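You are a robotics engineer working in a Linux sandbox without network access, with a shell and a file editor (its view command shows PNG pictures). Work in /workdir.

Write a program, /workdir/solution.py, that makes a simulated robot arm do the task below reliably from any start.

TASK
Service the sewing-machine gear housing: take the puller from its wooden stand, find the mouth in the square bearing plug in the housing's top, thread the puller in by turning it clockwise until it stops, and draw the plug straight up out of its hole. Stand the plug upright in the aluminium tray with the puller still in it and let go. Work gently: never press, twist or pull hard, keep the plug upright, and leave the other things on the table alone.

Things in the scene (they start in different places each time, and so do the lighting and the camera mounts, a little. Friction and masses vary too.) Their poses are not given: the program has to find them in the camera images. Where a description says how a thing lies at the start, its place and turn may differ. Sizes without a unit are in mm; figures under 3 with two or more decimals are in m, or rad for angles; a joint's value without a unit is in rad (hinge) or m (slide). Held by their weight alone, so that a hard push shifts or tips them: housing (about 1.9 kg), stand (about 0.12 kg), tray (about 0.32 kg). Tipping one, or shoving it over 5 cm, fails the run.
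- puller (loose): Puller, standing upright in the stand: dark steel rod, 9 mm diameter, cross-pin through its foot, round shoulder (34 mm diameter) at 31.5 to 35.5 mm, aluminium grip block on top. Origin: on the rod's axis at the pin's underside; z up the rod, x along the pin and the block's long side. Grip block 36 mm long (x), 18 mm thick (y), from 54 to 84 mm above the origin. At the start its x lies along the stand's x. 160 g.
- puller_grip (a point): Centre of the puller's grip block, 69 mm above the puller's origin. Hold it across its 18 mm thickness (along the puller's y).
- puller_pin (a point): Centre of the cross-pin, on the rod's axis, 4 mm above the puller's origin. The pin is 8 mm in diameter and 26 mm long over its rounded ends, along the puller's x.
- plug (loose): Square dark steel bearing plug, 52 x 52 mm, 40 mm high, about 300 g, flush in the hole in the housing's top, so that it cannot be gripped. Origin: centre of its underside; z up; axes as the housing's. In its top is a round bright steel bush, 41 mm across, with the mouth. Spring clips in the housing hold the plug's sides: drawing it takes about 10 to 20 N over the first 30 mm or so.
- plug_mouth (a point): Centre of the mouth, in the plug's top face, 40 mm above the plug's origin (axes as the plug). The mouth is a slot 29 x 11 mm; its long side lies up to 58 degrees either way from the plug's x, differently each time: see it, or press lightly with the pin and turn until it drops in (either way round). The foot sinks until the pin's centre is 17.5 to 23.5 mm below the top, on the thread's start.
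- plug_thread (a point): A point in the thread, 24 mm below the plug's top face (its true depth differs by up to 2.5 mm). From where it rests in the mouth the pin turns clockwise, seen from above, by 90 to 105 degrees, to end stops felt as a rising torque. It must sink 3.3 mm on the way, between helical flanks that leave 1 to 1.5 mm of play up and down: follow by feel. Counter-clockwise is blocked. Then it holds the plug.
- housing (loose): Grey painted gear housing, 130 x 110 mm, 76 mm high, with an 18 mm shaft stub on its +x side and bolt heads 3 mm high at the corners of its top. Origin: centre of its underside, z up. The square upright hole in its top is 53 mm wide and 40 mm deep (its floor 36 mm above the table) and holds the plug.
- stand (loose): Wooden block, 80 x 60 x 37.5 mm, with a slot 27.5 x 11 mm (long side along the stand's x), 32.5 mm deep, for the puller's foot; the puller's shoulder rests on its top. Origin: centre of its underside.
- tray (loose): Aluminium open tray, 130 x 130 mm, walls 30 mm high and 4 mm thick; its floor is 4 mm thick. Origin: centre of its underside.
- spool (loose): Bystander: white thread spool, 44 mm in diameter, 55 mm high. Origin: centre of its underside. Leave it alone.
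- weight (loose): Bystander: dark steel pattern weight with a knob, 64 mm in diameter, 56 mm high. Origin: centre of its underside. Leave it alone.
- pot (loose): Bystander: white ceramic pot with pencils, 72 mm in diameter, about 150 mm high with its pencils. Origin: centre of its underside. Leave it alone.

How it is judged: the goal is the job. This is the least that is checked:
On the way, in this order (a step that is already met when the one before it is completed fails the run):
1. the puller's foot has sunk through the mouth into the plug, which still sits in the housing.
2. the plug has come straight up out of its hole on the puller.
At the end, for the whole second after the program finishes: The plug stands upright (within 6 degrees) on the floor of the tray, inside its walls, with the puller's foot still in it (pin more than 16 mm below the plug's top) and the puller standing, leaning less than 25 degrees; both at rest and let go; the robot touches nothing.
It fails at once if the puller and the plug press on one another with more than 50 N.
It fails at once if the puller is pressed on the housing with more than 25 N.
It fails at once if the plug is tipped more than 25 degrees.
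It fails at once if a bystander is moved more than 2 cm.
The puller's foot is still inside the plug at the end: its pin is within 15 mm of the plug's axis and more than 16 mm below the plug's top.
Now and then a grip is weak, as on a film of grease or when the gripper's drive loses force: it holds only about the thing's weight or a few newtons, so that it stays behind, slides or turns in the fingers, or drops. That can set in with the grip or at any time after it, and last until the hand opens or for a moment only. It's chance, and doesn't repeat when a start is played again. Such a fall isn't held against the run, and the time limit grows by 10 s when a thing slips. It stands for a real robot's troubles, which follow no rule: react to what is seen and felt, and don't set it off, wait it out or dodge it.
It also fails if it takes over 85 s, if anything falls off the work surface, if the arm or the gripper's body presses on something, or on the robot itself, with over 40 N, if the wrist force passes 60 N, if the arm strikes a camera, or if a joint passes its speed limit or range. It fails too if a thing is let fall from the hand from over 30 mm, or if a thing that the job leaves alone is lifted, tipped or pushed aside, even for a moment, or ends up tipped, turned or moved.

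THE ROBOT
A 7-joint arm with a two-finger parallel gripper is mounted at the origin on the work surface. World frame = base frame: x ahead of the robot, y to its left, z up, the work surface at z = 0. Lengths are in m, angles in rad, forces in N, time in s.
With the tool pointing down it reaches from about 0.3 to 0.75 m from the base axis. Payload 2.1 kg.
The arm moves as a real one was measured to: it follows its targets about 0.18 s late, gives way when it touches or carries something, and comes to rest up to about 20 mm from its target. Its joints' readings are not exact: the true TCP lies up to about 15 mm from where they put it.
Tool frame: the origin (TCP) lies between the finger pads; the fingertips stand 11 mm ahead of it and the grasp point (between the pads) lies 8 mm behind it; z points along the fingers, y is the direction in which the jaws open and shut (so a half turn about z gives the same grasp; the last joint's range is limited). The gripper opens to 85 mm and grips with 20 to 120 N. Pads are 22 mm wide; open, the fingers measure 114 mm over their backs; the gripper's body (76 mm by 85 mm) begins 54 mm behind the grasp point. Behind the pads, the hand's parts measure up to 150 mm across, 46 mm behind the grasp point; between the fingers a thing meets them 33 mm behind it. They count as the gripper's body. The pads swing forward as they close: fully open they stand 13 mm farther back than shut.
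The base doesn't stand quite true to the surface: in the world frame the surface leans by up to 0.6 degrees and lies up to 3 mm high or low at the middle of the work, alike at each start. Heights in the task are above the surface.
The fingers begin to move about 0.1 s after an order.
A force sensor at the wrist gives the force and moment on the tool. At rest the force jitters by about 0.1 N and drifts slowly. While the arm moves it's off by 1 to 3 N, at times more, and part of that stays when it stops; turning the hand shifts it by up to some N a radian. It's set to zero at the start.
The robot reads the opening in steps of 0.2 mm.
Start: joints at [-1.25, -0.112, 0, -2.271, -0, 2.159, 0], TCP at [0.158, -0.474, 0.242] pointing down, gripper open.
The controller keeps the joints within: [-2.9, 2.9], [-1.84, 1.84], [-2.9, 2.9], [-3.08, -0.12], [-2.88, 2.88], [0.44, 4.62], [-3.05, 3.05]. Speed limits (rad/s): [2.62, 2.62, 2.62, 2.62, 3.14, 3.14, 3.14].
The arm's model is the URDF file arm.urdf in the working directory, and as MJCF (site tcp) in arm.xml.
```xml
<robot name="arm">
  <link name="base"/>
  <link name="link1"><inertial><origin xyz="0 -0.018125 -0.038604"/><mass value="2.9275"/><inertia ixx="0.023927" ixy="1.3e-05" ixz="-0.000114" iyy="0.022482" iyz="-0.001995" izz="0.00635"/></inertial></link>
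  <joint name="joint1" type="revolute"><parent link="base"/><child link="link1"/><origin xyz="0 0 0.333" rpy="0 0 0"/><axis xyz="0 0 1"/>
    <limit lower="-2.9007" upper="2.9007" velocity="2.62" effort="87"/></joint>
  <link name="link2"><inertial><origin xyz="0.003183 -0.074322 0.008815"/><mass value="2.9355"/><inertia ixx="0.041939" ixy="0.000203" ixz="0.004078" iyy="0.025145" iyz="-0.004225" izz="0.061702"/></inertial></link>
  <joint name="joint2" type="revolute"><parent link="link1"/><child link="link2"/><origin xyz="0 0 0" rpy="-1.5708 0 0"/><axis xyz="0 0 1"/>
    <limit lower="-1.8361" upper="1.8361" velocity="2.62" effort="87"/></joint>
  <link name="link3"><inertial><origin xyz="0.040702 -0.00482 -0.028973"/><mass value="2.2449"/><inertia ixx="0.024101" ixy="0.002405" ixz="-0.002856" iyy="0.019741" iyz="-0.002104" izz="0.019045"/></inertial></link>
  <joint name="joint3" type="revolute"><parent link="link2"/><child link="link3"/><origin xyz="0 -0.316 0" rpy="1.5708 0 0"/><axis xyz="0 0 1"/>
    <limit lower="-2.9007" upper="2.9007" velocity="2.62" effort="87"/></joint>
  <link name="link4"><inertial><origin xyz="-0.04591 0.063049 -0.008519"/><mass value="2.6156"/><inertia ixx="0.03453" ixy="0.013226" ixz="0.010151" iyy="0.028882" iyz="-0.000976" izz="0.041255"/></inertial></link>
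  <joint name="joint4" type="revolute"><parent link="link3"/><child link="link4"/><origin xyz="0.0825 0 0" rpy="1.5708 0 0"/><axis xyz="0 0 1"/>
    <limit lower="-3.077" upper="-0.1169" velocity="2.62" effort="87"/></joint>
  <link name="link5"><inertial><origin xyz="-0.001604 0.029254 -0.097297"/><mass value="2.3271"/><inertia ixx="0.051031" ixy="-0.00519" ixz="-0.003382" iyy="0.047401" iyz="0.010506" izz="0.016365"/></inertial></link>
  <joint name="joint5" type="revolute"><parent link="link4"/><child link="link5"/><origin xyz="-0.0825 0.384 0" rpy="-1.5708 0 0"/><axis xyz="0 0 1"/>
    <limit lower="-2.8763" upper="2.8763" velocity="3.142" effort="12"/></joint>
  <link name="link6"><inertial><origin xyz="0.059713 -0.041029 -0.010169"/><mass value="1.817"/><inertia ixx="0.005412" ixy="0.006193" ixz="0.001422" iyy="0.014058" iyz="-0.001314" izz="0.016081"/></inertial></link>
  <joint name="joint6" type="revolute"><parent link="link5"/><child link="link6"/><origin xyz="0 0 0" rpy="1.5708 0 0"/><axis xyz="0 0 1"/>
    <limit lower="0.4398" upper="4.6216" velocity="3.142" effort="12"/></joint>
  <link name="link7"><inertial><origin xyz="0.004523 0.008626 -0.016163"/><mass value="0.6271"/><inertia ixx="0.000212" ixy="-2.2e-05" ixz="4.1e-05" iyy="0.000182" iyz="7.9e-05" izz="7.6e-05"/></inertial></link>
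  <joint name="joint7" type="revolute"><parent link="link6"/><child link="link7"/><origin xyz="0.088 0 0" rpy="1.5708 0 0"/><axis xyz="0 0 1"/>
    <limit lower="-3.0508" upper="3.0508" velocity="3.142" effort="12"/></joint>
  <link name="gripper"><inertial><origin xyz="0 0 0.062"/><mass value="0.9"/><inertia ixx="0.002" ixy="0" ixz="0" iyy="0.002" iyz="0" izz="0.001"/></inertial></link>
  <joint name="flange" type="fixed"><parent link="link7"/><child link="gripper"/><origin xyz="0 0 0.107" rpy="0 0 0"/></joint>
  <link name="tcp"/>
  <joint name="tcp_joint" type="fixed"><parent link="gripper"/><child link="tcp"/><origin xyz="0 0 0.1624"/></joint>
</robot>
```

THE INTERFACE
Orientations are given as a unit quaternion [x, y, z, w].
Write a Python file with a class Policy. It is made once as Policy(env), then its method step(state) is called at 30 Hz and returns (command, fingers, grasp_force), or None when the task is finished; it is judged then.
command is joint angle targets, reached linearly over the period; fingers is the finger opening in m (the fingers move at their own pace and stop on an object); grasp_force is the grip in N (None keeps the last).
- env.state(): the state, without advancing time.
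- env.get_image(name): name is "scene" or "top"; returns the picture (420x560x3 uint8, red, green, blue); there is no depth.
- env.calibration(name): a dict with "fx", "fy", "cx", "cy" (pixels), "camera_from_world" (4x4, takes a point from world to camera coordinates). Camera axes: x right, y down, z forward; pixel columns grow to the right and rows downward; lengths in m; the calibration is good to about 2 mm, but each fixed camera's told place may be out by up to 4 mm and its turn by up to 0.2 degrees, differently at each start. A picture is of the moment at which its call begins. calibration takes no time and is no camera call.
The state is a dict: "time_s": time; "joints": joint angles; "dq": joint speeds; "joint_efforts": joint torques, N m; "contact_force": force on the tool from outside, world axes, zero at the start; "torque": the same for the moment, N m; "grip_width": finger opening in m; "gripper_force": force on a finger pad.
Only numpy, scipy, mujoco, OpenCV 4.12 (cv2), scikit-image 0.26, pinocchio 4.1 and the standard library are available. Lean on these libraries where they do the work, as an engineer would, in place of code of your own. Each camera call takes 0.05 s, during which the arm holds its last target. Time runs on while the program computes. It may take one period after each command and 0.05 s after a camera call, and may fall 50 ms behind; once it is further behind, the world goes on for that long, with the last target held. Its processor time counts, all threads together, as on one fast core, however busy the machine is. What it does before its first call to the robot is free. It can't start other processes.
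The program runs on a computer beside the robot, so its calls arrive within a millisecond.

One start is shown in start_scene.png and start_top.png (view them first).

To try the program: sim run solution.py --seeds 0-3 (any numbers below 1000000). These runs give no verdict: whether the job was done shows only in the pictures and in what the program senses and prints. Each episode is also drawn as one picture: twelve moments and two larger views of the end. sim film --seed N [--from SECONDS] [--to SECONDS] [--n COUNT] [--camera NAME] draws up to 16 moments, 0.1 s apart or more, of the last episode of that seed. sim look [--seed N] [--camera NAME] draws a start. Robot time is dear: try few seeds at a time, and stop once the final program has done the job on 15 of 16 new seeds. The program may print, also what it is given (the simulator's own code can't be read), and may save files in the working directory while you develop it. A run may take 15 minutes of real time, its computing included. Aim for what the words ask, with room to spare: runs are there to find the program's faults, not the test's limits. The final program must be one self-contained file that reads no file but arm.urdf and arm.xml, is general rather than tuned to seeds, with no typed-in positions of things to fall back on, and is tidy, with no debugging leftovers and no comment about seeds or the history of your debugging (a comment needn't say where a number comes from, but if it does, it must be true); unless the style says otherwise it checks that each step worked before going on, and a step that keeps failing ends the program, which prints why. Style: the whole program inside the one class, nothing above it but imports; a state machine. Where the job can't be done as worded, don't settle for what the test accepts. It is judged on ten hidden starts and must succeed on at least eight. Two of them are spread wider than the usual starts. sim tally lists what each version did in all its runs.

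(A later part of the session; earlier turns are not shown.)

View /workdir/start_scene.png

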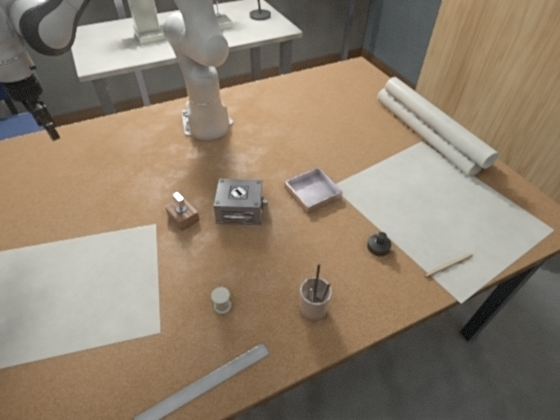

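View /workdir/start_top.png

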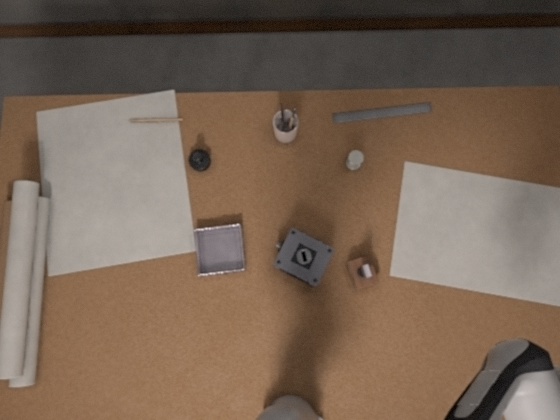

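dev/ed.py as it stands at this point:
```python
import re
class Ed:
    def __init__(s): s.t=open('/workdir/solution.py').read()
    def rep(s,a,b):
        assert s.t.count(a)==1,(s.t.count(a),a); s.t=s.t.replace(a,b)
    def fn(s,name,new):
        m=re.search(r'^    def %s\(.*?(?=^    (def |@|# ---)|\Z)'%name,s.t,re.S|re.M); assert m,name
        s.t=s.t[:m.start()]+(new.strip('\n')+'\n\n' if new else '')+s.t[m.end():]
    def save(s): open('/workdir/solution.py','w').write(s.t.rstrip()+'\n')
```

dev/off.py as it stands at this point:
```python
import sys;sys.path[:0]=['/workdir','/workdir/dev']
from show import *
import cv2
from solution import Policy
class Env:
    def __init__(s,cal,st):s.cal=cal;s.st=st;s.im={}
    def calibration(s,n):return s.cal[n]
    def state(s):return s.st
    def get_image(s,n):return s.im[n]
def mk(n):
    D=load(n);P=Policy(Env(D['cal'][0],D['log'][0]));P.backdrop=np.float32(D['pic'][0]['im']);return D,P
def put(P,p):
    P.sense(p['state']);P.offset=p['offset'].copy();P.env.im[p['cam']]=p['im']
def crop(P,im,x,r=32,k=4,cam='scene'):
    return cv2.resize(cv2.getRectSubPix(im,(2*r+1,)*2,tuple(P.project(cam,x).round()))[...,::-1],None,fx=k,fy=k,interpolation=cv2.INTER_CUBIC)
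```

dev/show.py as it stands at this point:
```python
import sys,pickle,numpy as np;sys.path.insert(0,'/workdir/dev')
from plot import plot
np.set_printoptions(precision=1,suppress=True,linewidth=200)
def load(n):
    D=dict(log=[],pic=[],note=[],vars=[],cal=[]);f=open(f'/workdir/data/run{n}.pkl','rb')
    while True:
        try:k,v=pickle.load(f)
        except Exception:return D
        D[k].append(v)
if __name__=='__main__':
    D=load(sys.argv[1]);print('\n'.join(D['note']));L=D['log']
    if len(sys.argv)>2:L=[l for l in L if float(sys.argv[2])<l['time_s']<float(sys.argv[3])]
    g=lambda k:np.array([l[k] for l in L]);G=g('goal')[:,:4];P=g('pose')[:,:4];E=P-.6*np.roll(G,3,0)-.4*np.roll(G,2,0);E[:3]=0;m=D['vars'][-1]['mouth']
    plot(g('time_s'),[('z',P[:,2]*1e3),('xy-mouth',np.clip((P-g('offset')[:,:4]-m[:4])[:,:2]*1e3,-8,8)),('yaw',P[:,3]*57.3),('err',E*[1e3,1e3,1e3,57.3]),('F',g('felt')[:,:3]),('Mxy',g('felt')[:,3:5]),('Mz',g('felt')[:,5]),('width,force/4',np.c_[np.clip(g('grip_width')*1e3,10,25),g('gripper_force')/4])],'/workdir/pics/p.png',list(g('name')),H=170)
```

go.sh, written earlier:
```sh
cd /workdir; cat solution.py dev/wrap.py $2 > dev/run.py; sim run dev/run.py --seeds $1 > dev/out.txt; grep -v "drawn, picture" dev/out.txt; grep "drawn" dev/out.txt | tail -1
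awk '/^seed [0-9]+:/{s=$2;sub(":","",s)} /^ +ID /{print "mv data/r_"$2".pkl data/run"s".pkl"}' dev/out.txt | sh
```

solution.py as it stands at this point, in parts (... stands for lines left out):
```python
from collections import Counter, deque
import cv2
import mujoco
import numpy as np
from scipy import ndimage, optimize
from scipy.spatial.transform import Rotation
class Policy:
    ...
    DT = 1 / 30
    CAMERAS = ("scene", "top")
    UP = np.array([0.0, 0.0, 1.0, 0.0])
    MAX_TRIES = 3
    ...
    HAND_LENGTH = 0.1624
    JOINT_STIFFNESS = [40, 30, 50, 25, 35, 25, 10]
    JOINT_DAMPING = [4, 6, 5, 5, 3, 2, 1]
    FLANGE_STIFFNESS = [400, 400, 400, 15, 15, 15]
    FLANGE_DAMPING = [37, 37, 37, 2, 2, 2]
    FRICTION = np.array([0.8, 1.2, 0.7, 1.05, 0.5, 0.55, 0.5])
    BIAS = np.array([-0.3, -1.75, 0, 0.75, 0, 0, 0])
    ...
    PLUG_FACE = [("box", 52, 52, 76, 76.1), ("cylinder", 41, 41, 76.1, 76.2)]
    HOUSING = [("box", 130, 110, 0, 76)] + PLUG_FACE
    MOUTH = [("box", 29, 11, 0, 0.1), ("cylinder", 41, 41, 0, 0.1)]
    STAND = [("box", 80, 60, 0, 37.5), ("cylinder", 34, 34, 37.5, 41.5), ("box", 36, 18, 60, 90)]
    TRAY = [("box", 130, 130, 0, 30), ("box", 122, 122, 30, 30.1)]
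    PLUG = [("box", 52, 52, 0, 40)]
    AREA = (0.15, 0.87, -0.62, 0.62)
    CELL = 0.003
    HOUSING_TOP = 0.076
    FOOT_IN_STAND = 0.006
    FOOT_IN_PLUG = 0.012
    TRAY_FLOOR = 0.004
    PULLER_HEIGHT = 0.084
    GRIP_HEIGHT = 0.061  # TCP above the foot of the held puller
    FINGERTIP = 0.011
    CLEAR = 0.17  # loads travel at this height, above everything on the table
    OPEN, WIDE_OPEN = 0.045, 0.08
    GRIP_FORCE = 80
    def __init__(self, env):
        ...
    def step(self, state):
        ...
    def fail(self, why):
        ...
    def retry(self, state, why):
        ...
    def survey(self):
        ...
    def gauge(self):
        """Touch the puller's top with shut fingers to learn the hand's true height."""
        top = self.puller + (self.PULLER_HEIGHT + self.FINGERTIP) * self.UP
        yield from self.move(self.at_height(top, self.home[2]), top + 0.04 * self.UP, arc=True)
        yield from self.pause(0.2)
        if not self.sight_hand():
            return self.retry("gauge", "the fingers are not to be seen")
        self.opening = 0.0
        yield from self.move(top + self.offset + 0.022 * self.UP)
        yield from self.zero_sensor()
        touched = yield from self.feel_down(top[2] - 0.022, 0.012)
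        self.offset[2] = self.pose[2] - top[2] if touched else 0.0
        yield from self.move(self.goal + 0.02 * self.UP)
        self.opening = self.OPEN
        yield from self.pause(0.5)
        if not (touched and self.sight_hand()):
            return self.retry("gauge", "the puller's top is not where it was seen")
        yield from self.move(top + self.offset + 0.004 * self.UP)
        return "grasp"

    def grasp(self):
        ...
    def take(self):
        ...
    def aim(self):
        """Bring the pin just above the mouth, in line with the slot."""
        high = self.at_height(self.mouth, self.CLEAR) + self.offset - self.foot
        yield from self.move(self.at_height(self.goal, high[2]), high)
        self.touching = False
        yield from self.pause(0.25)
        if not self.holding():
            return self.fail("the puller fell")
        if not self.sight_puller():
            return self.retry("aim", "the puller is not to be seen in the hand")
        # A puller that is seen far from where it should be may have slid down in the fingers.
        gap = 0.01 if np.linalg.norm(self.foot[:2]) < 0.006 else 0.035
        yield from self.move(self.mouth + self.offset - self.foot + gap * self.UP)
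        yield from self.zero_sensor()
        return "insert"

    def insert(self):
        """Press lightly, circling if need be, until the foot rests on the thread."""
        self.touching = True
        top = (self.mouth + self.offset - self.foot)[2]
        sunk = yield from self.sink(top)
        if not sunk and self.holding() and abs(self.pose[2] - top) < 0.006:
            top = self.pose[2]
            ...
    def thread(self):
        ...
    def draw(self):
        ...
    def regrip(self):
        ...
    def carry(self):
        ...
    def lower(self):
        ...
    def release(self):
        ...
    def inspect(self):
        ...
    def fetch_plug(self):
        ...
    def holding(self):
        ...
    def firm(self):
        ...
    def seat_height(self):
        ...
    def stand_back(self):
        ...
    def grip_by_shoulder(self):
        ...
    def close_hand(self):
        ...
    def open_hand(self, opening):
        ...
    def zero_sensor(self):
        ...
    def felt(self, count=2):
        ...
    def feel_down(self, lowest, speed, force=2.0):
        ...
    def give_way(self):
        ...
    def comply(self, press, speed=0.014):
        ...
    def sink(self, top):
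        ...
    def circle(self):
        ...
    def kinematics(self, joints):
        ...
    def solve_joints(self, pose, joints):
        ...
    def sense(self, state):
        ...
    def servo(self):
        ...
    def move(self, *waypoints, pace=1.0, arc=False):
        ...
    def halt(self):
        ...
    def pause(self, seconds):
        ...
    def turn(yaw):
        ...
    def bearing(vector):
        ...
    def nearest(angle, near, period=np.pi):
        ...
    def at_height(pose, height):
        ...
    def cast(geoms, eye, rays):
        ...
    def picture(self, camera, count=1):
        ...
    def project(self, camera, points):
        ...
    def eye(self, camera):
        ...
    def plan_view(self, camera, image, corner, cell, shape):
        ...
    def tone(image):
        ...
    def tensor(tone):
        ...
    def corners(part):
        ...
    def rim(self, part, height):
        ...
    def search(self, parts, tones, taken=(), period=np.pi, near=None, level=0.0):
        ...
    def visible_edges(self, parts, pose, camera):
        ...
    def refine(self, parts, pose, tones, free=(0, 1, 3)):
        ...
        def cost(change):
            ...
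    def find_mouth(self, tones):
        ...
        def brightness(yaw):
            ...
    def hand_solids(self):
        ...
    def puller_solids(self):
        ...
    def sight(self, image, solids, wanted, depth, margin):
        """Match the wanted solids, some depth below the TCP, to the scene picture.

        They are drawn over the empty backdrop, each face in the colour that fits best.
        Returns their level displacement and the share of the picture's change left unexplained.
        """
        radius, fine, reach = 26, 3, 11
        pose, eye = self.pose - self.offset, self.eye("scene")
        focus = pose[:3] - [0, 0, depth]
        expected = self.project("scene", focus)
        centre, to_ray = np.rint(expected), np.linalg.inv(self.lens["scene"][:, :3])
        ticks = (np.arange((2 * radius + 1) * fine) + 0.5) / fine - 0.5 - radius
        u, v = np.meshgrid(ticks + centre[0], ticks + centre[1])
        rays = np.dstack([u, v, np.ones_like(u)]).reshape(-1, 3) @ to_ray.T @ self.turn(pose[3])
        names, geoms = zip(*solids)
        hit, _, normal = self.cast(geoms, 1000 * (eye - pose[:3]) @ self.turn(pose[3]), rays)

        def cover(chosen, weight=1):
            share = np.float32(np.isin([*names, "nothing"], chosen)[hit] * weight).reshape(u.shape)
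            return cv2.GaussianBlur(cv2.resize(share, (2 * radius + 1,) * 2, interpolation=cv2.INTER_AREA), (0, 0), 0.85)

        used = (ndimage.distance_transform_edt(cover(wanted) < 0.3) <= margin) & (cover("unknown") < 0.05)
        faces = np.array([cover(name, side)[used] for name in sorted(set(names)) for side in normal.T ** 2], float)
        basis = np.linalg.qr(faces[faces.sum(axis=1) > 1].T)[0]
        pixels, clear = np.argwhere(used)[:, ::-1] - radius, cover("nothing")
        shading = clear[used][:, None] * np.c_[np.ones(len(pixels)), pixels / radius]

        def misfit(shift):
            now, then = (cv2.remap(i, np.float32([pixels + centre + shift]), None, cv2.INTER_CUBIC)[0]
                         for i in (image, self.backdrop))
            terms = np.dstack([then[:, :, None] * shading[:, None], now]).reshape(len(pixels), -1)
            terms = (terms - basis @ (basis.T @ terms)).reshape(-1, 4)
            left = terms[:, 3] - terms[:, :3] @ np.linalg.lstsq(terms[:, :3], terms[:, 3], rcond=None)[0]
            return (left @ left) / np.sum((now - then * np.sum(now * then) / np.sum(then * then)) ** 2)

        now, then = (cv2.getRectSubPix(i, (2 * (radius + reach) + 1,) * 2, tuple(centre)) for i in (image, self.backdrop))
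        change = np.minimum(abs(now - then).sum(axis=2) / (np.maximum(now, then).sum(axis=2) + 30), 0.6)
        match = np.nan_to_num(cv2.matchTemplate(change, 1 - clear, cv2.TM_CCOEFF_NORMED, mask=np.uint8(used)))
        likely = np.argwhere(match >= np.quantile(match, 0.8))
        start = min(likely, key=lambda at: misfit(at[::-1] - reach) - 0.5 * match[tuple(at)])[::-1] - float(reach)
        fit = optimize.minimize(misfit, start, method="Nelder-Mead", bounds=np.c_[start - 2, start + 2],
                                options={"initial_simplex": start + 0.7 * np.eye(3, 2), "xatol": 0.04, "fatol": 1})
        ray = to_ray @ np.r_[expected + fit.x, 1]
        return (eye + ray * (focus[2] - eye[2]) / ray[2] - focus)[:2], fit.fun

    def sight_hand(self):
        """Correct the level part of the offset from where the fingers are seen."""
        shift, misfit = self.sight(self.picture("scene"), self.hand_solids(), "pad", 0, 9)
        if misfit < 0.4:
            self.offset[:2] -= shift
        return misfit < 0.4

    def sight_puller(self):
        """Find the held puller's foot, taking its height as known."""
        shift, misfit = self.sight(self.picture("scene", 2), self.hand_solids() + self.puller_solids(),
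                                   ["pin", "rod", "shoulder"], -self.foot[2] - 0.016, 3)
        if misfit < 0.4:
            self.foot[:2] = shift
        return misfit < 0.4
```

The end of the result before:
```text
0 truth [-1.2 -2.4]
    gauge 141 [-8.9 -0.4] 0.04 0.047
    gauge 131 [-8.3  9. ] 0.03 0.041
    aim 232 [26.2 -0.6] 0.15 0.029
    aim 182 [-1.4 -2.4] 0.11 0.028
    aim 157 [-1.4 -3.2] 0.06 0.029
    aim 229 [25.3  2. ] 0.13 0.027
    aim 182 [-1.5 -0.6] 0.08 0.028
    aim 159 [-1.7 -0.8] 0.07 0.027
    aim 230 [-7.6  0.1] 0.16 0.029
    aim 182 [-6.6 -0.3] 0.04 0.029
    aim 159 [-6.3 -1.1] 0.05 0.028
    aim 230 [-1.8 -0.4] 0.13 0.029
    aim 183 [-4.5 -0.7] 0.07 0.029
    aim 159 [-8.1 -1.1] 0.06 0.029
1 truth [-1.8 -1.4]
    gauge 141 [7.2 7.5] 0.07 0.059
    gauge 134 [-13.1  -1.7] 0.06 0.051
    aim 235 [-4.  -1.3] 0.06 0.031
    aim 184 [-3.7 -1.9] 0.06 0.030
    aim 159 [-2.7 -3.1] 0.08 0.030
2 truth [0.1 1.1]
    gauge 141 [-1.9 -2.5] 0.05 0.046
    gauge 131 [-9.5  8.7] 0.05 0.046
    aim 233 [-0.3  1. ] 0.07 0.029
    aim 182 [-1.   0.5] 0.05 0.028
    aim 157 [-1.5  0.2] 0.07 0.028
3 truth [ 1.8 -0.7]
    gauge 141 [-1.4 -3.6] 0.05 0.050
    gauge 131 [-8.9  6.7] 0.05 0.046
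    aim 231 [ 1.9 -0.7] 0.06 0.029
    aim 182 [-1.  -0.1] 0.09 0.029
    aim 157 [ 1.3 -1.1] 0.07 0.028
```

```bash
cd /workdir; cat > dev/m3.py <<'E'
from ed import *
e=Ed()
e.rep("""            terms = np.dstack([then[:, :, None] * shading[:, None], now]).reshape(len(pixels), -1)
            terms = (terms - basis @ (basis.T @ terms)).reshape(-1, 4)
            left = terms[:, 3] - terms[:, :3] @ np.linalg.lstsq(terms[:, :3], terms[:, 3], rcond=None)[0]
            return (left @ left) / np.sum((now - then * np.sum(now * then) / np.sum(then * then)) ** 2)
""","""            empty = np.dstack([then[:, :, None] * slopes, slopes, now])
            drawn = (empty * showing).reshape(len(pixels), -1)
            return unexplained(drawn - basis @ (basis.T @ drawn)) / unexplained(empty)
""")
e.rep("""        shading = clear[used][:, None] * np.c_[np.ones(len(pixels)), pixels / radius]
""","""        # The arm changes the backdrop's shade and glare; both may slope across the window.
        slopes = np.c_[np.ones(len(pixels)), pixels / radius][:, None].repeat(3, axis=1)
        showing = np.c_[clear[used][:, None].repeat(6, axis=1), np.ones(len(pixels))][:, None]

        def unexplained(terms):
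            terms = terms.reshape(-1, 7)
            return 1 / np.linalg.inv(terms.T @ terms + 1e-6 * np.eye(7))[6, 6]
""")
e.save()
E
python3 dev/m3.py
cat > dev/t5.py <<'E'
from off import *
import time
for n in sys.argv[1:]:
    D,P=mk(n);T=[l for l in D['log'] if l['name']=='thread'];m=D['vars'][-1]['mouth']
    if T:print(n,'truth',(m+T[0]['offset']-T[0]['pose'])[:2]*1e3)
    for p in D['pic']:
        put(P,p);P.foot=-.061*P.UP;t=time.time();w=["pin","rod","shoulder"]
        if p['name']=='aim':R=[P.sight(P.picture('scene'),P.hand_solids()+P.puller_solids(),a,.045,b) for a,b in((w,3),(w,6),(w+['block','pad'],4),(w+['block','pad'],9))]
        elif p['name']=='gauge':R=[P.sight(P.picture('scene'),P.hand_solids(),"pad",0,9)]
        else:continue
        print('   ',p['name'],'%.0f'%(p['pose'][2]*1e3),*['%s %.2f'%(s*1e3,c) for s,c in R])
E
OMP_NUM_THREADS=1 python3 dev/t5.py 0 1 2 3
```

```text
0 truth [-1.2 -2.4]
    gauge 141 [-8.8 -0.3] 0.06
    gauge 131 [-8.2  8.9] 0.03
    aim 232 [-30.2  -0.9] 0.22 [-2.5 -1.6] 0.17 [-0. -4.] 0.16 [-0.1 -3.9] 0.17
    aim 182 [-1.5 -2.5] 0.12 [-1.3 -2.7] 0.08 [ 2.2 -4.3] 0.13 [ 2.  -3.8] 0.10
    aim 157 [-1.4 -3.2] 0.07 [-1.  -3.5] 0.05 [ 1.4 -4. ] 0.10 [ 1.5 -3.9] 0.08
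    aim 229 [-30.6  -0.2] 0.26 [-4.7 -0.7] 0.21 [-3.2 -2.7] 0.14 [-2.6 -3.2] 0.18
    aim 182 [-1.6 -0.6] 0.09 [-1.3 -0.9] 0.07 [-1.3 -2.5] 0.13 [-1.1 -2.5] 0.11
    aim 159 [-2.1 -0.5] 0.10 [-1.5 -1.4] 0.08 [-1.3 -2.5] 0.10 [-1.  -2.6] 0.09
    aim 230 [-8.2  0.4] 0.20 [-8.1 -0.2] 0.19 [-4.2 -1.6] 0.14 [-2.7 -2.2] 0.18
    aim 182 [-6.7 -0.4] 0.06 [-4.8 -1.5] 0.07 [-3.3 -1.9] 0.10 [-1.7 -2.1] 0.08
    aim 159 [-6.5 -1.2] 0.05 [-5.1 -1.5] 0.04 [-3.4 -1.9] 0.07 [-2.  -2.2] 0.07
    aim 230 [-10.8   0.1] 0.19 [-5.7 -0.6] 0.20 [-5.7 -0.9] 0.15 [-4.7 -1.4] 0.18
    aim 183 [-9.9 -0.6] 0.08 [-9.5 -1.4] 0.10 [-5.9 -0.9] 0.10 [-4.8 -1.2] 0.12
    aim 159 [-8.2 -1.1] 0.07 [-7.4 -1.5] 0.07 [-5.8 -1.7] 0.10 [-4.9 -1.8] 0.11
1 truth [-1.8 -1.4]
    gauge 141 [7.2 7.5] 0.09
    gauge 134 [-13.1  -1.7] 0.08
    aim 235 [-4.  -1.3] 0.07 [-4.1 -1.1] 0.06 [-3.5 -1.2] 0.06 [ 0.5 -4.5] 0.06
    aim 184 [-3.8 -1.8] 0.07 [-3.6 -1.9] 0.05 [-2.  -3.1] 0.06 [ 0.9 -5.6] 0.06
    aim 159 [-3.  -2.8] 0.09 [-2.7 -2.9] 0.06 [-2.4 -3. ] 0.06 [-1.6 -2.9] 0.07
2 truth [0.1 1.1]
    gauge 141 [-1.7 -2.7] 0.09
    gauge 131 [-9.2  8.4] 0.08
    aim 233 [-0.5  0.9] 0.07 [-0.5  1.4] 0.11 [2.8 0.1] 0.12 [ 3.2 -0.1] 0.13
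    aim 182 [-1.   0.4] 0.07 [-0.7  1.3] 0.12 [ 0.6 -0.6] 0.14 [ 0.6 -0.6] 0.15
    aim 157 [-1.6  0.2] 0.08 [-1.   1.1] 0.13 [ 0.7 -0.8] 0.14 [ 0.8 -0.9] 0.14
3 truth [ 1.8 -0.7]
    gauge 141 [-1.3 -3.6] 0.08
    gauge 131 [-8.9  6.8] 0.07
    aim 231 [ 1.9 -0.7] 0.06 [-0. -0.] 0.06 [ 2.9 -0.7] 0.05 [ 2.8 -0. ] 0.08
    aim 182 [-1.1 -0.1] 0.11 [-1.1  0.1] 0.09 [ 3.3 -1.9] 0.07 [ 3.8 -1.8] 0.10
    aim 157 [ 1.1 -1.1] 0.08 [ 1.2 -1.2] 0.09 [ 1.3 -1.1] 0.07 [ 1.6 -0.9] 0.09
```

```bash
cd /workdir; cat > dev/m4.py <<'E'
from ed import *
e=Ed()
e.rep("""        likely = np.argwhere(match >= np.quantile(match, 0.8))
        start = min(likely, key=lambda at: misfit(at[::-1] - reach) - 0.5 * match[tuple(at)])[::-1] - float(reach)
""","""        likely = match >= np.quantile(match, 0.8)
        shifts = np.argwhere(likely)[:, ::-1] - float(reach)
        costs = [misfit(shift) for shift in shifts] - 0.5 * match[likely] + 0.008 * np.linalg.norm(shifts, axis=1)
        start = shifts[costs.argmin()]
""")
e.fn('sight_puller','''
    def sight_puller(self):
        """The level place of the held puller's foot, from the TCP, and the misfit; its height is taken as known."""
        return self.sight(self.picture("scene"), self.hand_solids() + self.puller_solids(),
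                          ["pin", "rod", "shoulder"], -self.foot[2] - 0.016, 6)
''')
e.rep("""        if not self.sight_puller():
            return self.retry("aim", "the puller is not to be seen in the hand")
""","""        first, first_misfit = self.sight_puller()
        self.foot[:2] = first
""")
e.rep("np.linalg.norm(self.foot[:2]) < 0.006","np.linalg.norm(first) < 0.006")
e.rep("""        yield from self.zero_sensor()
        return "insert"
""","""        yield from self.zero_sensor()
        second, second_misfit = self.sight_puller()
        if min(first_misfit, second_misfit) > 0.45 or not self.holding():
            return self.retry("aim", "the puller is not to be seen in the hand")
        if np.linalg.norm(second - first) < 0.006:
            self.foot[:2] = (first + second) / 2
        elif second_misfit < first_misfit:
            self.foot[:2] = second
        yield from self.move(self.mouth + self.offset - self.foot + (gap - 0.004) * self.UP)
        return "insert"
""")
e.save()
E
python3 dev/m4.py
cat > dev/brief.py <<'E'
from off import *
ims=[]
for n in sys.argv[1:]:
    D,P=mk(n);L=D['log'];V=D['vars'][-1];S=lambda nm:[l for l in L if l['name']==nm];F=lambda nm:np.array([l['felt'] for l in S(nm)] or [np.zeros(6)])
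    weak=[l for l in L if l['name'] in('take','aim','insert','thread','draw','carry','lower') and l['gripper_force']<70]
    s='%s off%s '%(n,L[-1]['offset'][:3]*1e3)
    s+=' '.join(x.split("r'] ")[1].split(' off')[0] for x in D['note'] if ' aim ' in x)
    if S('thread'):
        T=S('thread');s+=' true%s seat %.1f ins %.1fs turn %.0f'%((V['mouth']+T[0]['offset']-T[0]['pose'])[:2]*1e3,(T[0]['pose']-T[0]['offset'])[2]*1e3-111.5,len(S('insert'))/30,(T[0]['pose']-T[-1]['pose'])[3]*57.3)
    s+=' | gz %.1f My %.1f Mz %.2f pull %.0f low %.0f'%(F('gauge')[:,2].max(),abs(F('grasp')[:,3:5]).max(),F('thread')[:,5].max(),-F('draw')[:,2].min(),F('lower')[:,2].max())
    if 'plug' in V:s+=' plug%s %s'%((V['plug']-V['tray'])[:2]*1e3,[x[-4:] for x in D['note'][-2:]])
    if weak:s+='\n     WEAK %s t%.1f..%.1f gf %s'%(weak[0]['name'],weak[0]['time_s'],weak[-1]['time_s'],np.array([l['gripper_force'] for l in weak[:8]]))
    print(s)
    p=[p for p in D['pic'] if p['cam']=='scene'][-1];im=crop(P,p['im'],V['tray'][:3]+[0,0,.03],40,3);cv2.putText(im,str(n),(4,16),0,.5,(0,0,255));ims.append(im)
ims+=[ims[0]*0]*(-len(ims)%6);cv2.imwrite('/workdir/pics/z.png',np.vstack([np.hstack(ims[i:i+6]) for i in range(0,len(ims),6)]))
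E
bash dev/go.sh 4-11 | grep -v " ID "; python3 dev/brief.py {4..11}; python3 dev/show.py 5 >/dev/null
```

View /workdir/pics/z.png

View /workdir/pics/p.png

```text
seed 4: ran (44.68 s, 1.81 s of it while the program computed)
  peaks (forces smoothed over 0.04 s; joint_speed as a share of its limit): {'wrist_N': 13.98, 'joint_speed': 0.37}
  printed:
    The plug stands in the tray.
    END done 43.3
seed 5: ran (51.46 s, 1.79 s of it while the program computed)
  peaks (forces smoothed over 0.04 s; joint_speed as a share of its limit): {'wrist_N': 13.91, 'joint_speed': 0.47}
  printed:
    22.0 s, 'insert': the pin did not drop into the mouth; going to 'aim'.
    The plug stands in the tray.
    END done 50.1
seed 6: ran (44.78 s, 1.75 s of it while the program computed)
  peaks (forces smoothed over 0.04 s; joint_speed as a share of its limit): {'wrist_N': 16.27, 'joint_speed': 0.35}
  printed:
    The plug stands in the tray.
    END done 43.4
seed 7: ran (55.98 s, 1.74 s of it while the program computed)
  peaks (forces smoothed over 0.04 s; joint_speed as a share of its limit): {'wrist_N': 16.34, 'joint_speed': 0.41}
  printed:
    12.8 s, 'take': the grip is weak; going to 'grasp'.
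    15.0 s, 'take': the grip is weak; going to 'grasp'.
    24.7 s, 'insert': the pin did not drop into the mouth; going to 'aim'.
    The plug stands in the tray.
    END done 54.6
seed 8: ran (44.32 s, 1.82 s of it while the program computed)
  peaks (forces smoothed over 0.04 s; joint_speed as a share of its limit): {'wrist_N': 13.7, 'joint_speed': 0.36}
  printed:
    The plug stands in the tray.
    END done 42.9
seed 9: ran (43.64 s, 1.91 s of it while the program computed)
  peaks (forces smoothed over 0.04 s; joint_speed as a share of its limit): {'wrist_N': 14.35, 'joint_speed': 0.42}
  printed:
    The plug stands in the tray.
    END done 42.2
seed 10: ran (44.32 s, 1.85 s of it while the program computed)
  peaks (forces smoothed over 0.04 s; joint_speed as a share of its limit): {'wrist_N': 14.65, 'joint_speed': 0.4}
  printed:
    The plug stands in the tray.
    END done 42.9
seed 11: ran (45.17 s, 1.87 s of it while the program computed)
  peaks (forces smoothed over 0.04 s; joint_speed as a share of its limit): {'wrist_N': 15.88, 'joint_speed': 0.46}
  printed:
    The plug stands in the tray.
    END done 43.8
8 run
seed 11 drawn, picture: /workdir/pics/film_33_11.png
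4 off[13.8 -4.7 12.1] [-0.9  1.5] 0.19 [-0. -0.] 0.08 true[-0.8  0.8] seat -2.8 ins 2.9s turn 101 | gz 4.0 My 0.7 Mz 0.27 pull 13 low 7 plug[-1.5 -1.9] ['0.37', '0.28']
5 off[10.1 -3.7 12.4] [-5.6  3. ] 0.14 [-5.7  0.3] 0.10 [0.2 1.1] 0.19 [-0.1 -4.5] 0.23 true[ 0.1 -1.7] seat -4.0 ins 6.1s turn 101 | gz 4.7 My 0.7 Mz 0.27 pull 12 low 8 plug[-1.6 -0.4] ['0.46', '0.34']
6 off[ 7.1 -5.  12.5] [-0.9 -0.2] 0.04 [-3.3 -0.4] 0.04 true[-2.2 -0.7] seat -3.3 ins 3.2s turn 99 | gz 4.3 My 0.3 Mz 0.26 pull 15 low 8 plug[-2.8 -1.7] ['0.48', '0.31']
7 off[13.5 -6.  11.7] [-0.6  1.5] 0.03 [ 0.8 -0.6] 0.05 [ 5.8 -2.9] 0.04 [ 5.  -3.4] 0.05 true[ 3.3 -1. ] seat 0.5 ins 6.9s turn 99 | gz 5.0 My 0.9 Mz 0.27 pull 15 low 8 plug[-4.8 -2.2] ['0.44', '0.28']
     WEAK take t11.3..14.9 gf [15.7 14.5 14.1 14.  13.9 13.9 13.6 30.3]
8 off[ 6.  -4.4 10. ] [-0.4 -1.4] 0.18 [-1.6 -1.6] 0.10 true[-1.2 -2.8] seat -0.7 ins 3.0s turn 104 | gz 7.2 My 0.6 Mz 0.25 pull 13 low 8 plug[ 3.4 -0.2] ['0.44', '0.33']
9 off[15.6 -6.5  9. ] [0.4 2.6] 0.15 [-1.7  1. ] 0.15 true[-0.8  2. ] seat 4.0 ins 2.4s turn 102 | gz 5.4 My 0.3 Mz 0.27 pull 13 low 4 plug[5.7 5. ] ['0.39', '0.35']
10 off[ 8.2 -6.5 10.2] [-0.7  2.3] 0.11 [-0.3  1.7] 0.07 true[-0.3  1.8] seat 1.8 ins 2.5s turn 100 | gz 4.1 My 0.5 Mz 0.27 pull 14 low 8 plug[4.8 1.6] ['0.43', '0.30']
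11 off[13.7 -0.4  9.5] [1.7 3.3] 0.18 [3.5 1.3] 0.08 true[2.3 2.5] seat -0.7 ins 2.7s turn 101 | gz 6.3 My 0.5 Mz 0.28 pull 15 low 9 plug[2.  1.9] ['0.45', '0.29']
```

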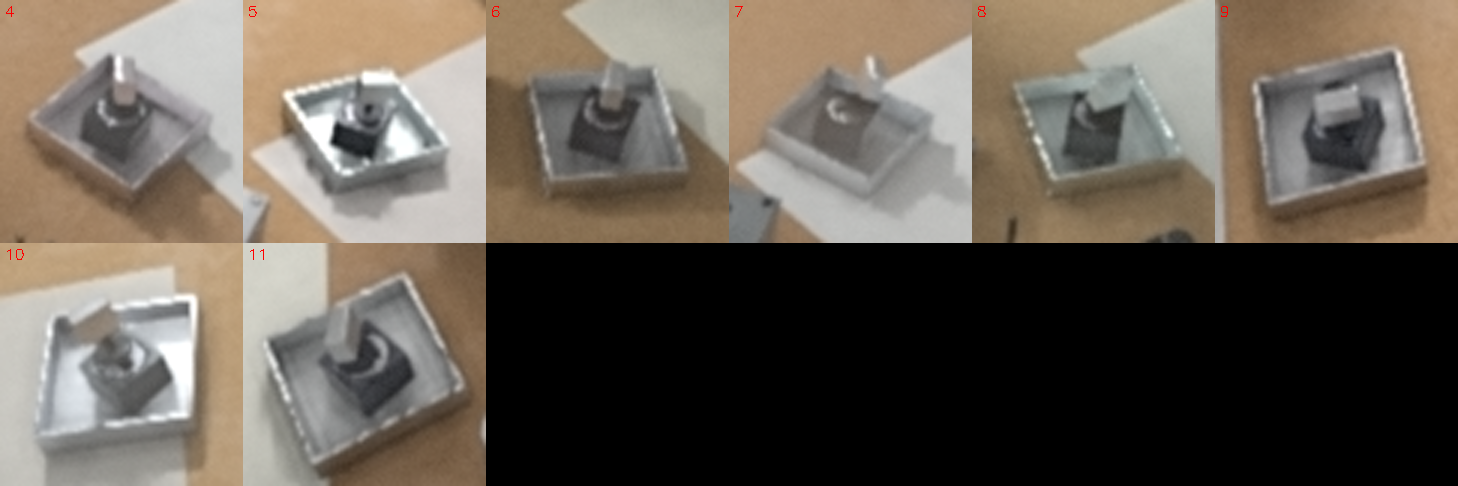

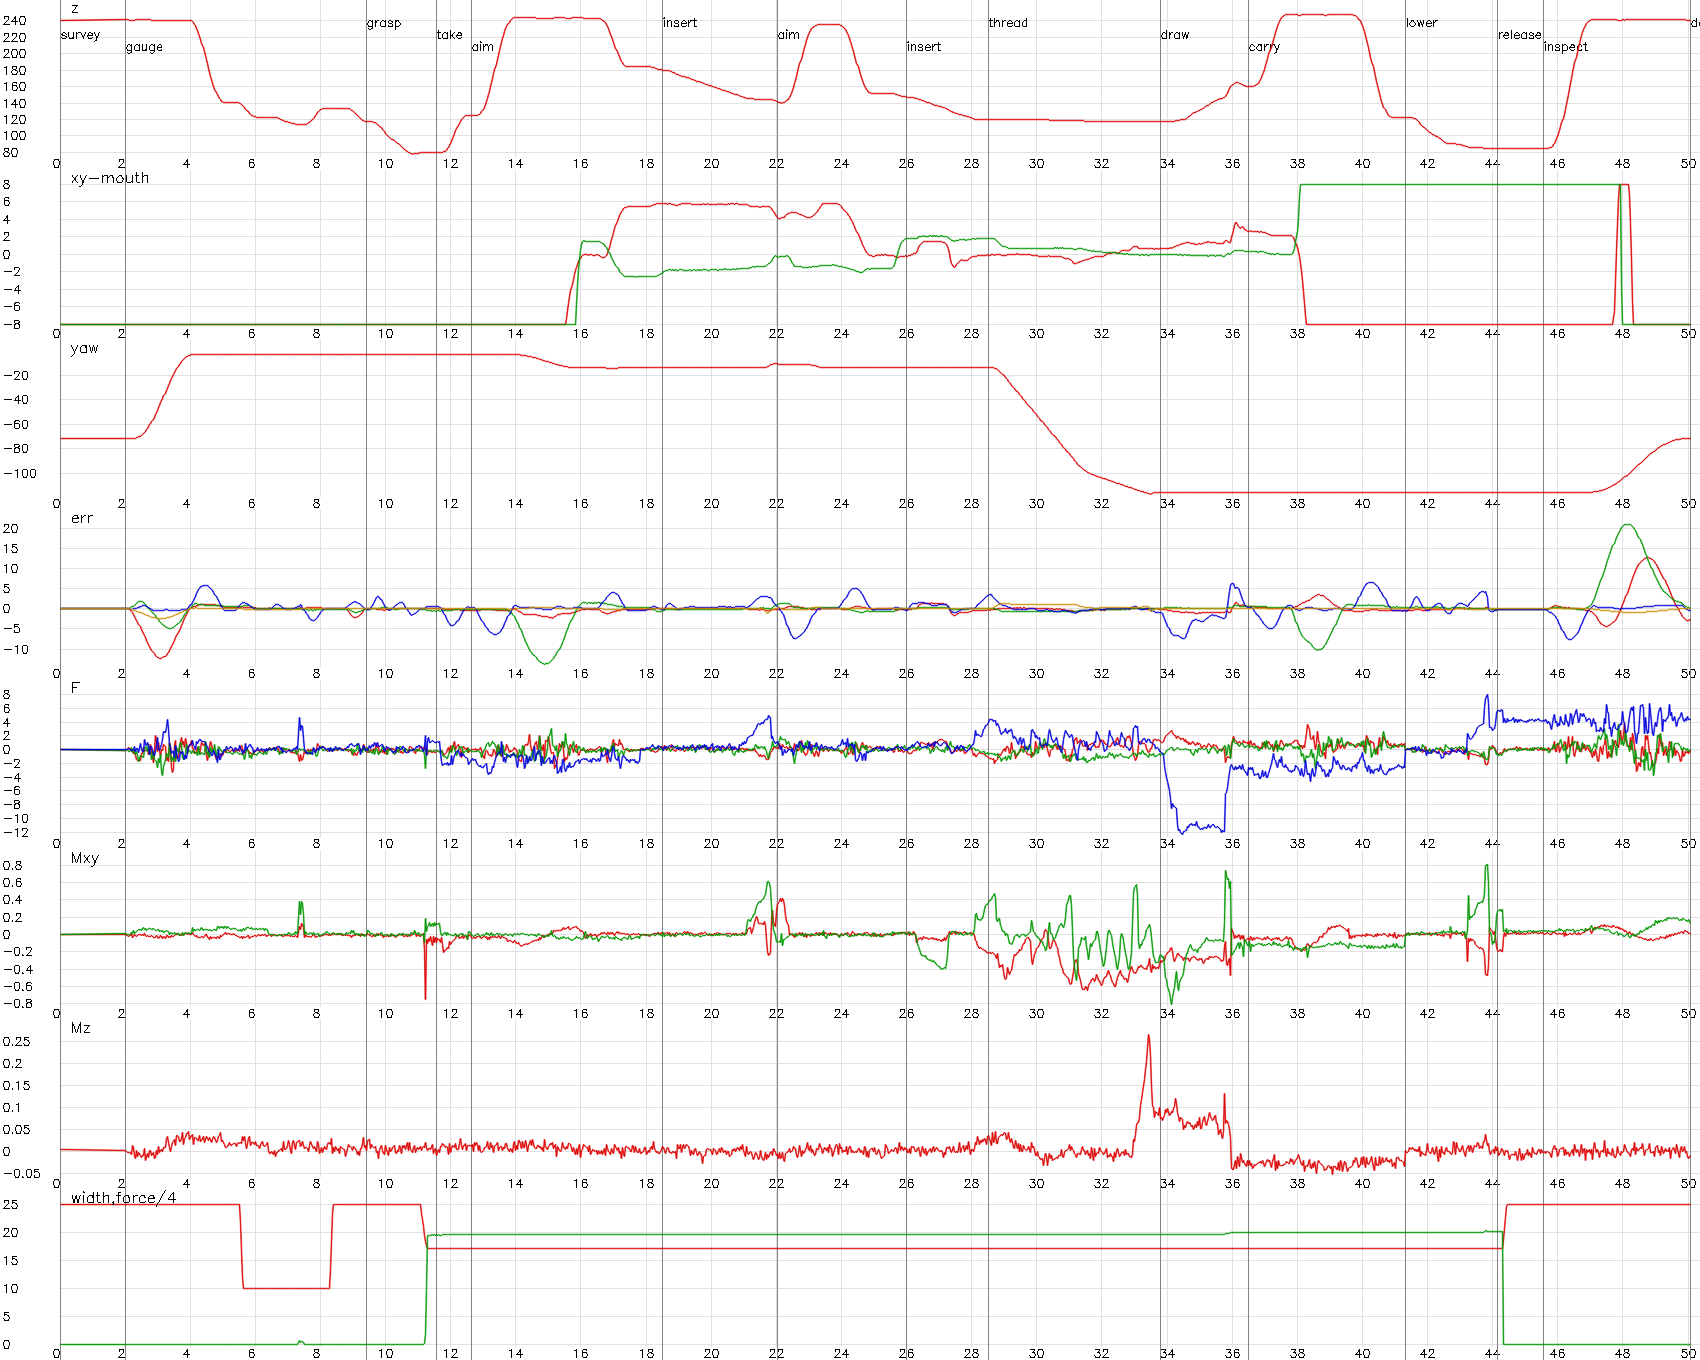

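```bash
cd /workdir; python3 dev/show.py 7 9 27 | tail -9;  python3 - <<'E'
import sys;sys.path.insert(0,'dev')
from show import *
L=[l for l in load(7)['log'] if 11<l['time_s']<17];print(np.array([[l['time_s'],l['gripper_force'],l['grip_width']*1e3] for l in L])[::2].T)
E
```

View /workdir/pics/p.png

```text
search [ 399. -353.    0.  174.] 0.50
4.9 gauge sight pad [-0.2  7.4] 0.09 off [0. 0. 0.]
8.4 gauge sight pad [-13.3  -1.4] 0.09 off [ 0.2 -7.4 11.7]
20.6 aim sight ['pin', 'rod', 'shoulder'] [-0.6  1.5] 0.03 off [13.5 -6.  11.7]
22.2 aim sight ['pin', 'rod', 'shoulder'] [ 0.8 -0.6] 0.05 off [13.5 -6.  11.7]
26.4 aim sight ['pin', 'rod', 'shoulder'] [ 5.8 -2.9] 0.04 off [13.5 -6.  11.7]
27.9 aim sight ['pin', 'rod', 'shoulder'] [ 5.  -3.4] 0.05 off [13.5 -6.  11.7]
search [479.8 382.2   2.   30. ] 0.44
search [539.8 280.2  73.   18. ] 0.28
[[11.  11.1 11.1 11.2 11.3 11.3 11.4 11.5 11.5 11.6 11.7 11.7 11.8 11.9 11.9 12.  12.1 12.1 12.2 12.3 12.3 12.4 12.5 12.5 12.6 12.7 12.7 12.8 12.9 12.9 13.  13.1 13.1 13.2 13.3 13.3 13.4 13.5 13.5
  13.6 13.7 13.7 13.8 13.9 13.9 14.  14.1 14.1 14.2 14.3 14.3 14.4 14.5 14.5 14.6 14.7 14.7 14.8 14.9 14.9 15.  15.1 15.1 15.2 15.3 15.3 15.4 15.5 15.5 15.6 15.7 15.7 15.8 15.9 15.9 16.  16.1 16.1
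  16.2 16.3 16.3 16.4 16.5 16.5 16.6 16.7 16.7 16.8 16.9 16.9]
 [ 8.  77.8 77.9 78.9 58.1 15.7 14.1 13.9 13.6  0.3  0.   0.   0.   0.   0.   0.   0.   0.   0.   0.   0.   0.   0.   0.   0.   0.   0.   0.   0.   0.   0.   0.   0.   0.  39.2 77.8 78.9 58.   8.1
   6.1  6.  21.6  0.   0.   0.   0.   0.   0.   0.   0.   0.   0.   0.   0.   0.   0.   0.   0.   0.   0.   0.   0.   0.   0.   0.   0.   1.7 77.8 77.9 77.9 77.9 77.9 77.9 77.9 77.9 77.9 77.9 77.9
  77.9 77.9 77.9 77.9 77.9 77.9 77.9 77.9 77.9 77.9 77.9 77.9]
 [18.2 17.  17.  17.  17.2 17.8 17.8 17.8 17.8 19.5 23.4 27.3 31.  35.  38.9 42.8 44.9 44.9 44.9 44.9 44.9 44.9 44.9 44.9 44.9 44.9 44.9 44.9 44.9 41.4 31.7 24.8 22.1 19.5 17.6 17.  17.  17.2 17.8
  18.  18.  17.8 21.5 25.5 29.4 33.1 37.1 40.8 44.7 44.9 44.9 44.9 44.9 44.9 44.9 44.9 44.9 44.9 44.9 44.9 44.9 44.9 36.6 27.1 23.4 20.9 18.2 17.  17.  17.  17.  17.  17.  17.  17.  17.  17.  17.
  17.  17.  17.  17.  17.  17.  17.  17.  17.  17.  17.  17. ]]
```

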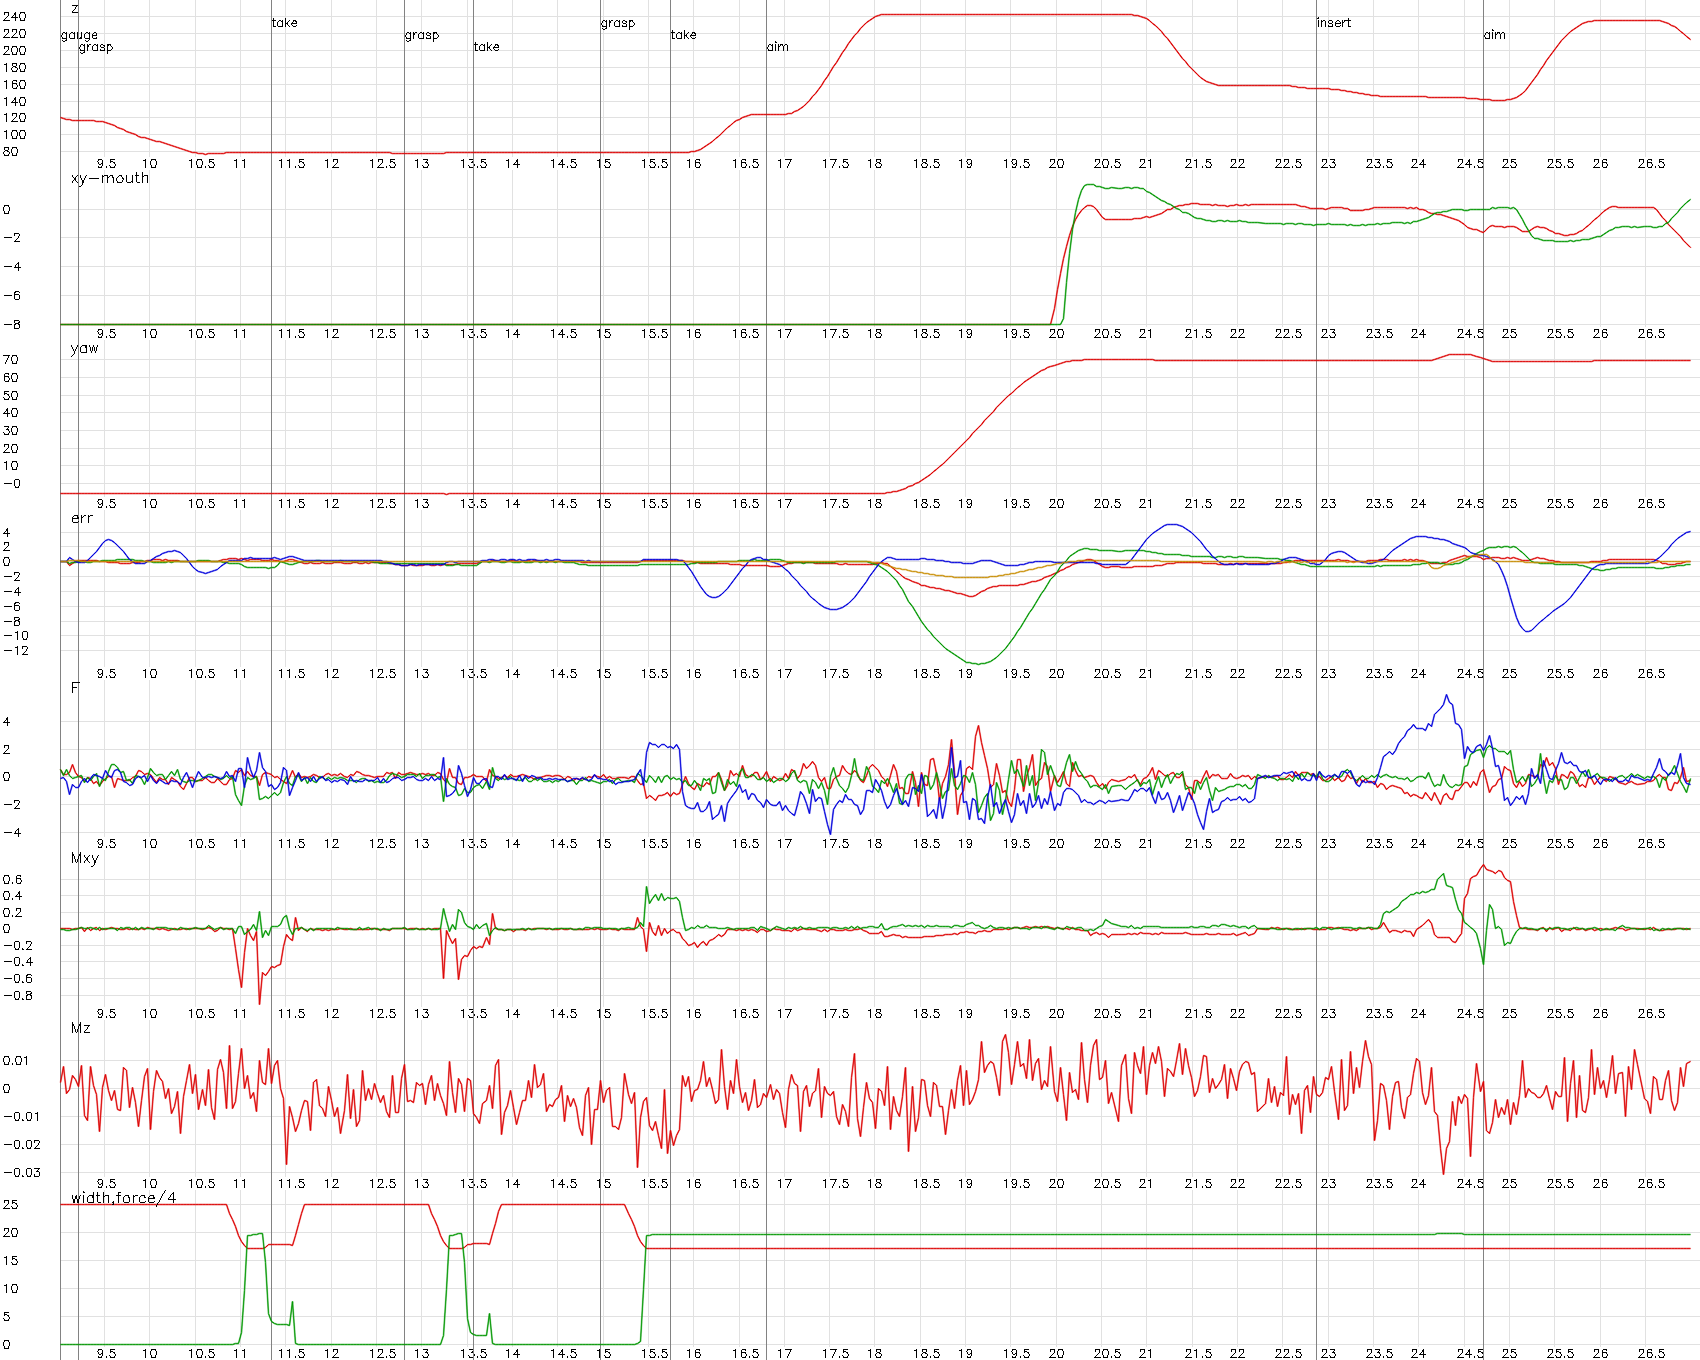

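```bash
cd /workdir; cat > dev/t6.py <<'E'
from off import *
for n in range(4,12):
    D,P=mk(n);V=D['vars'][-1];T0={p['cam']:P.tone(np.float32(p['im'])) for p in D['pic'][:2]};T1={p['cam']:P.tone(np.float32(p['im'])) for p in D['pic'][-2:]}
    ft=P.refine(P.HOUSING,P.search(P.HOUSING,T0)[0],{'top':T0['top']});P.lens['top'][:,3]+=P.lens['top'][:,:3]@(ft-V['housing'])[:3]
    s=''
    for T in (T1,{c:T1[c]-T0[c] for c in T0}):
        for near,lv,tk in((V['tray'],.002,()),(V['tray'],.002,[V['plug']]),(V['tray'],.073,()),(V['housing'],.002,[V['plug']]),(V['housing'],.073,[V['plug']])):
            p,c=P.search(P.PLUG,T,tk,np.pi/2,near,lv);s+='%.2f '%c
        s+=' | '
    print(n,s,(P.nearest(V['plug'][3]-V['housing'][3],0,np.pi/2))*57.3)
E
python3 dev/t6.py
```

```text
4 0.37 0.18 0.29 0.49 0.43  | 0.38 0.13 0.29 0.33 0.25  |  -0.7146060687006298
5 0.44 0.22 0.34 0.50 0.43  | 0.51 0.15 0.26 0.37 0.33  |  -1.5887440371500277
6 0.47 0.25 0.32 0.48 0.42  | 0.49 0.12 0.28 0.26 0.19  |  -2.3166485312515066
7 0.44 0.21 0.28 0.45 0.39  | 0.42 0.12 0.31 0.21 0.19  |  -1.5108977594745971
8 0.44 0.23 0.33 0.47 0.38  | 0.50 0.11 0.27 0.28 0.26  |  -7.2935267453261785
9 0.39 0.28 0.36 0.56 0.35  | 0.38 0.10 0.37 0.38 0.32  |  -4.342210964552626
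10 0.43 0.24 0.30 0.47 0.46  | 0.44 0.15 0.27 0.31 0.26  |  -5.776603082011535
11 0.43 0.38 0.29 0.44 0.42  | 0.46 0.09 0.28 0.34 0.28  |  -2.9447134468249465
```

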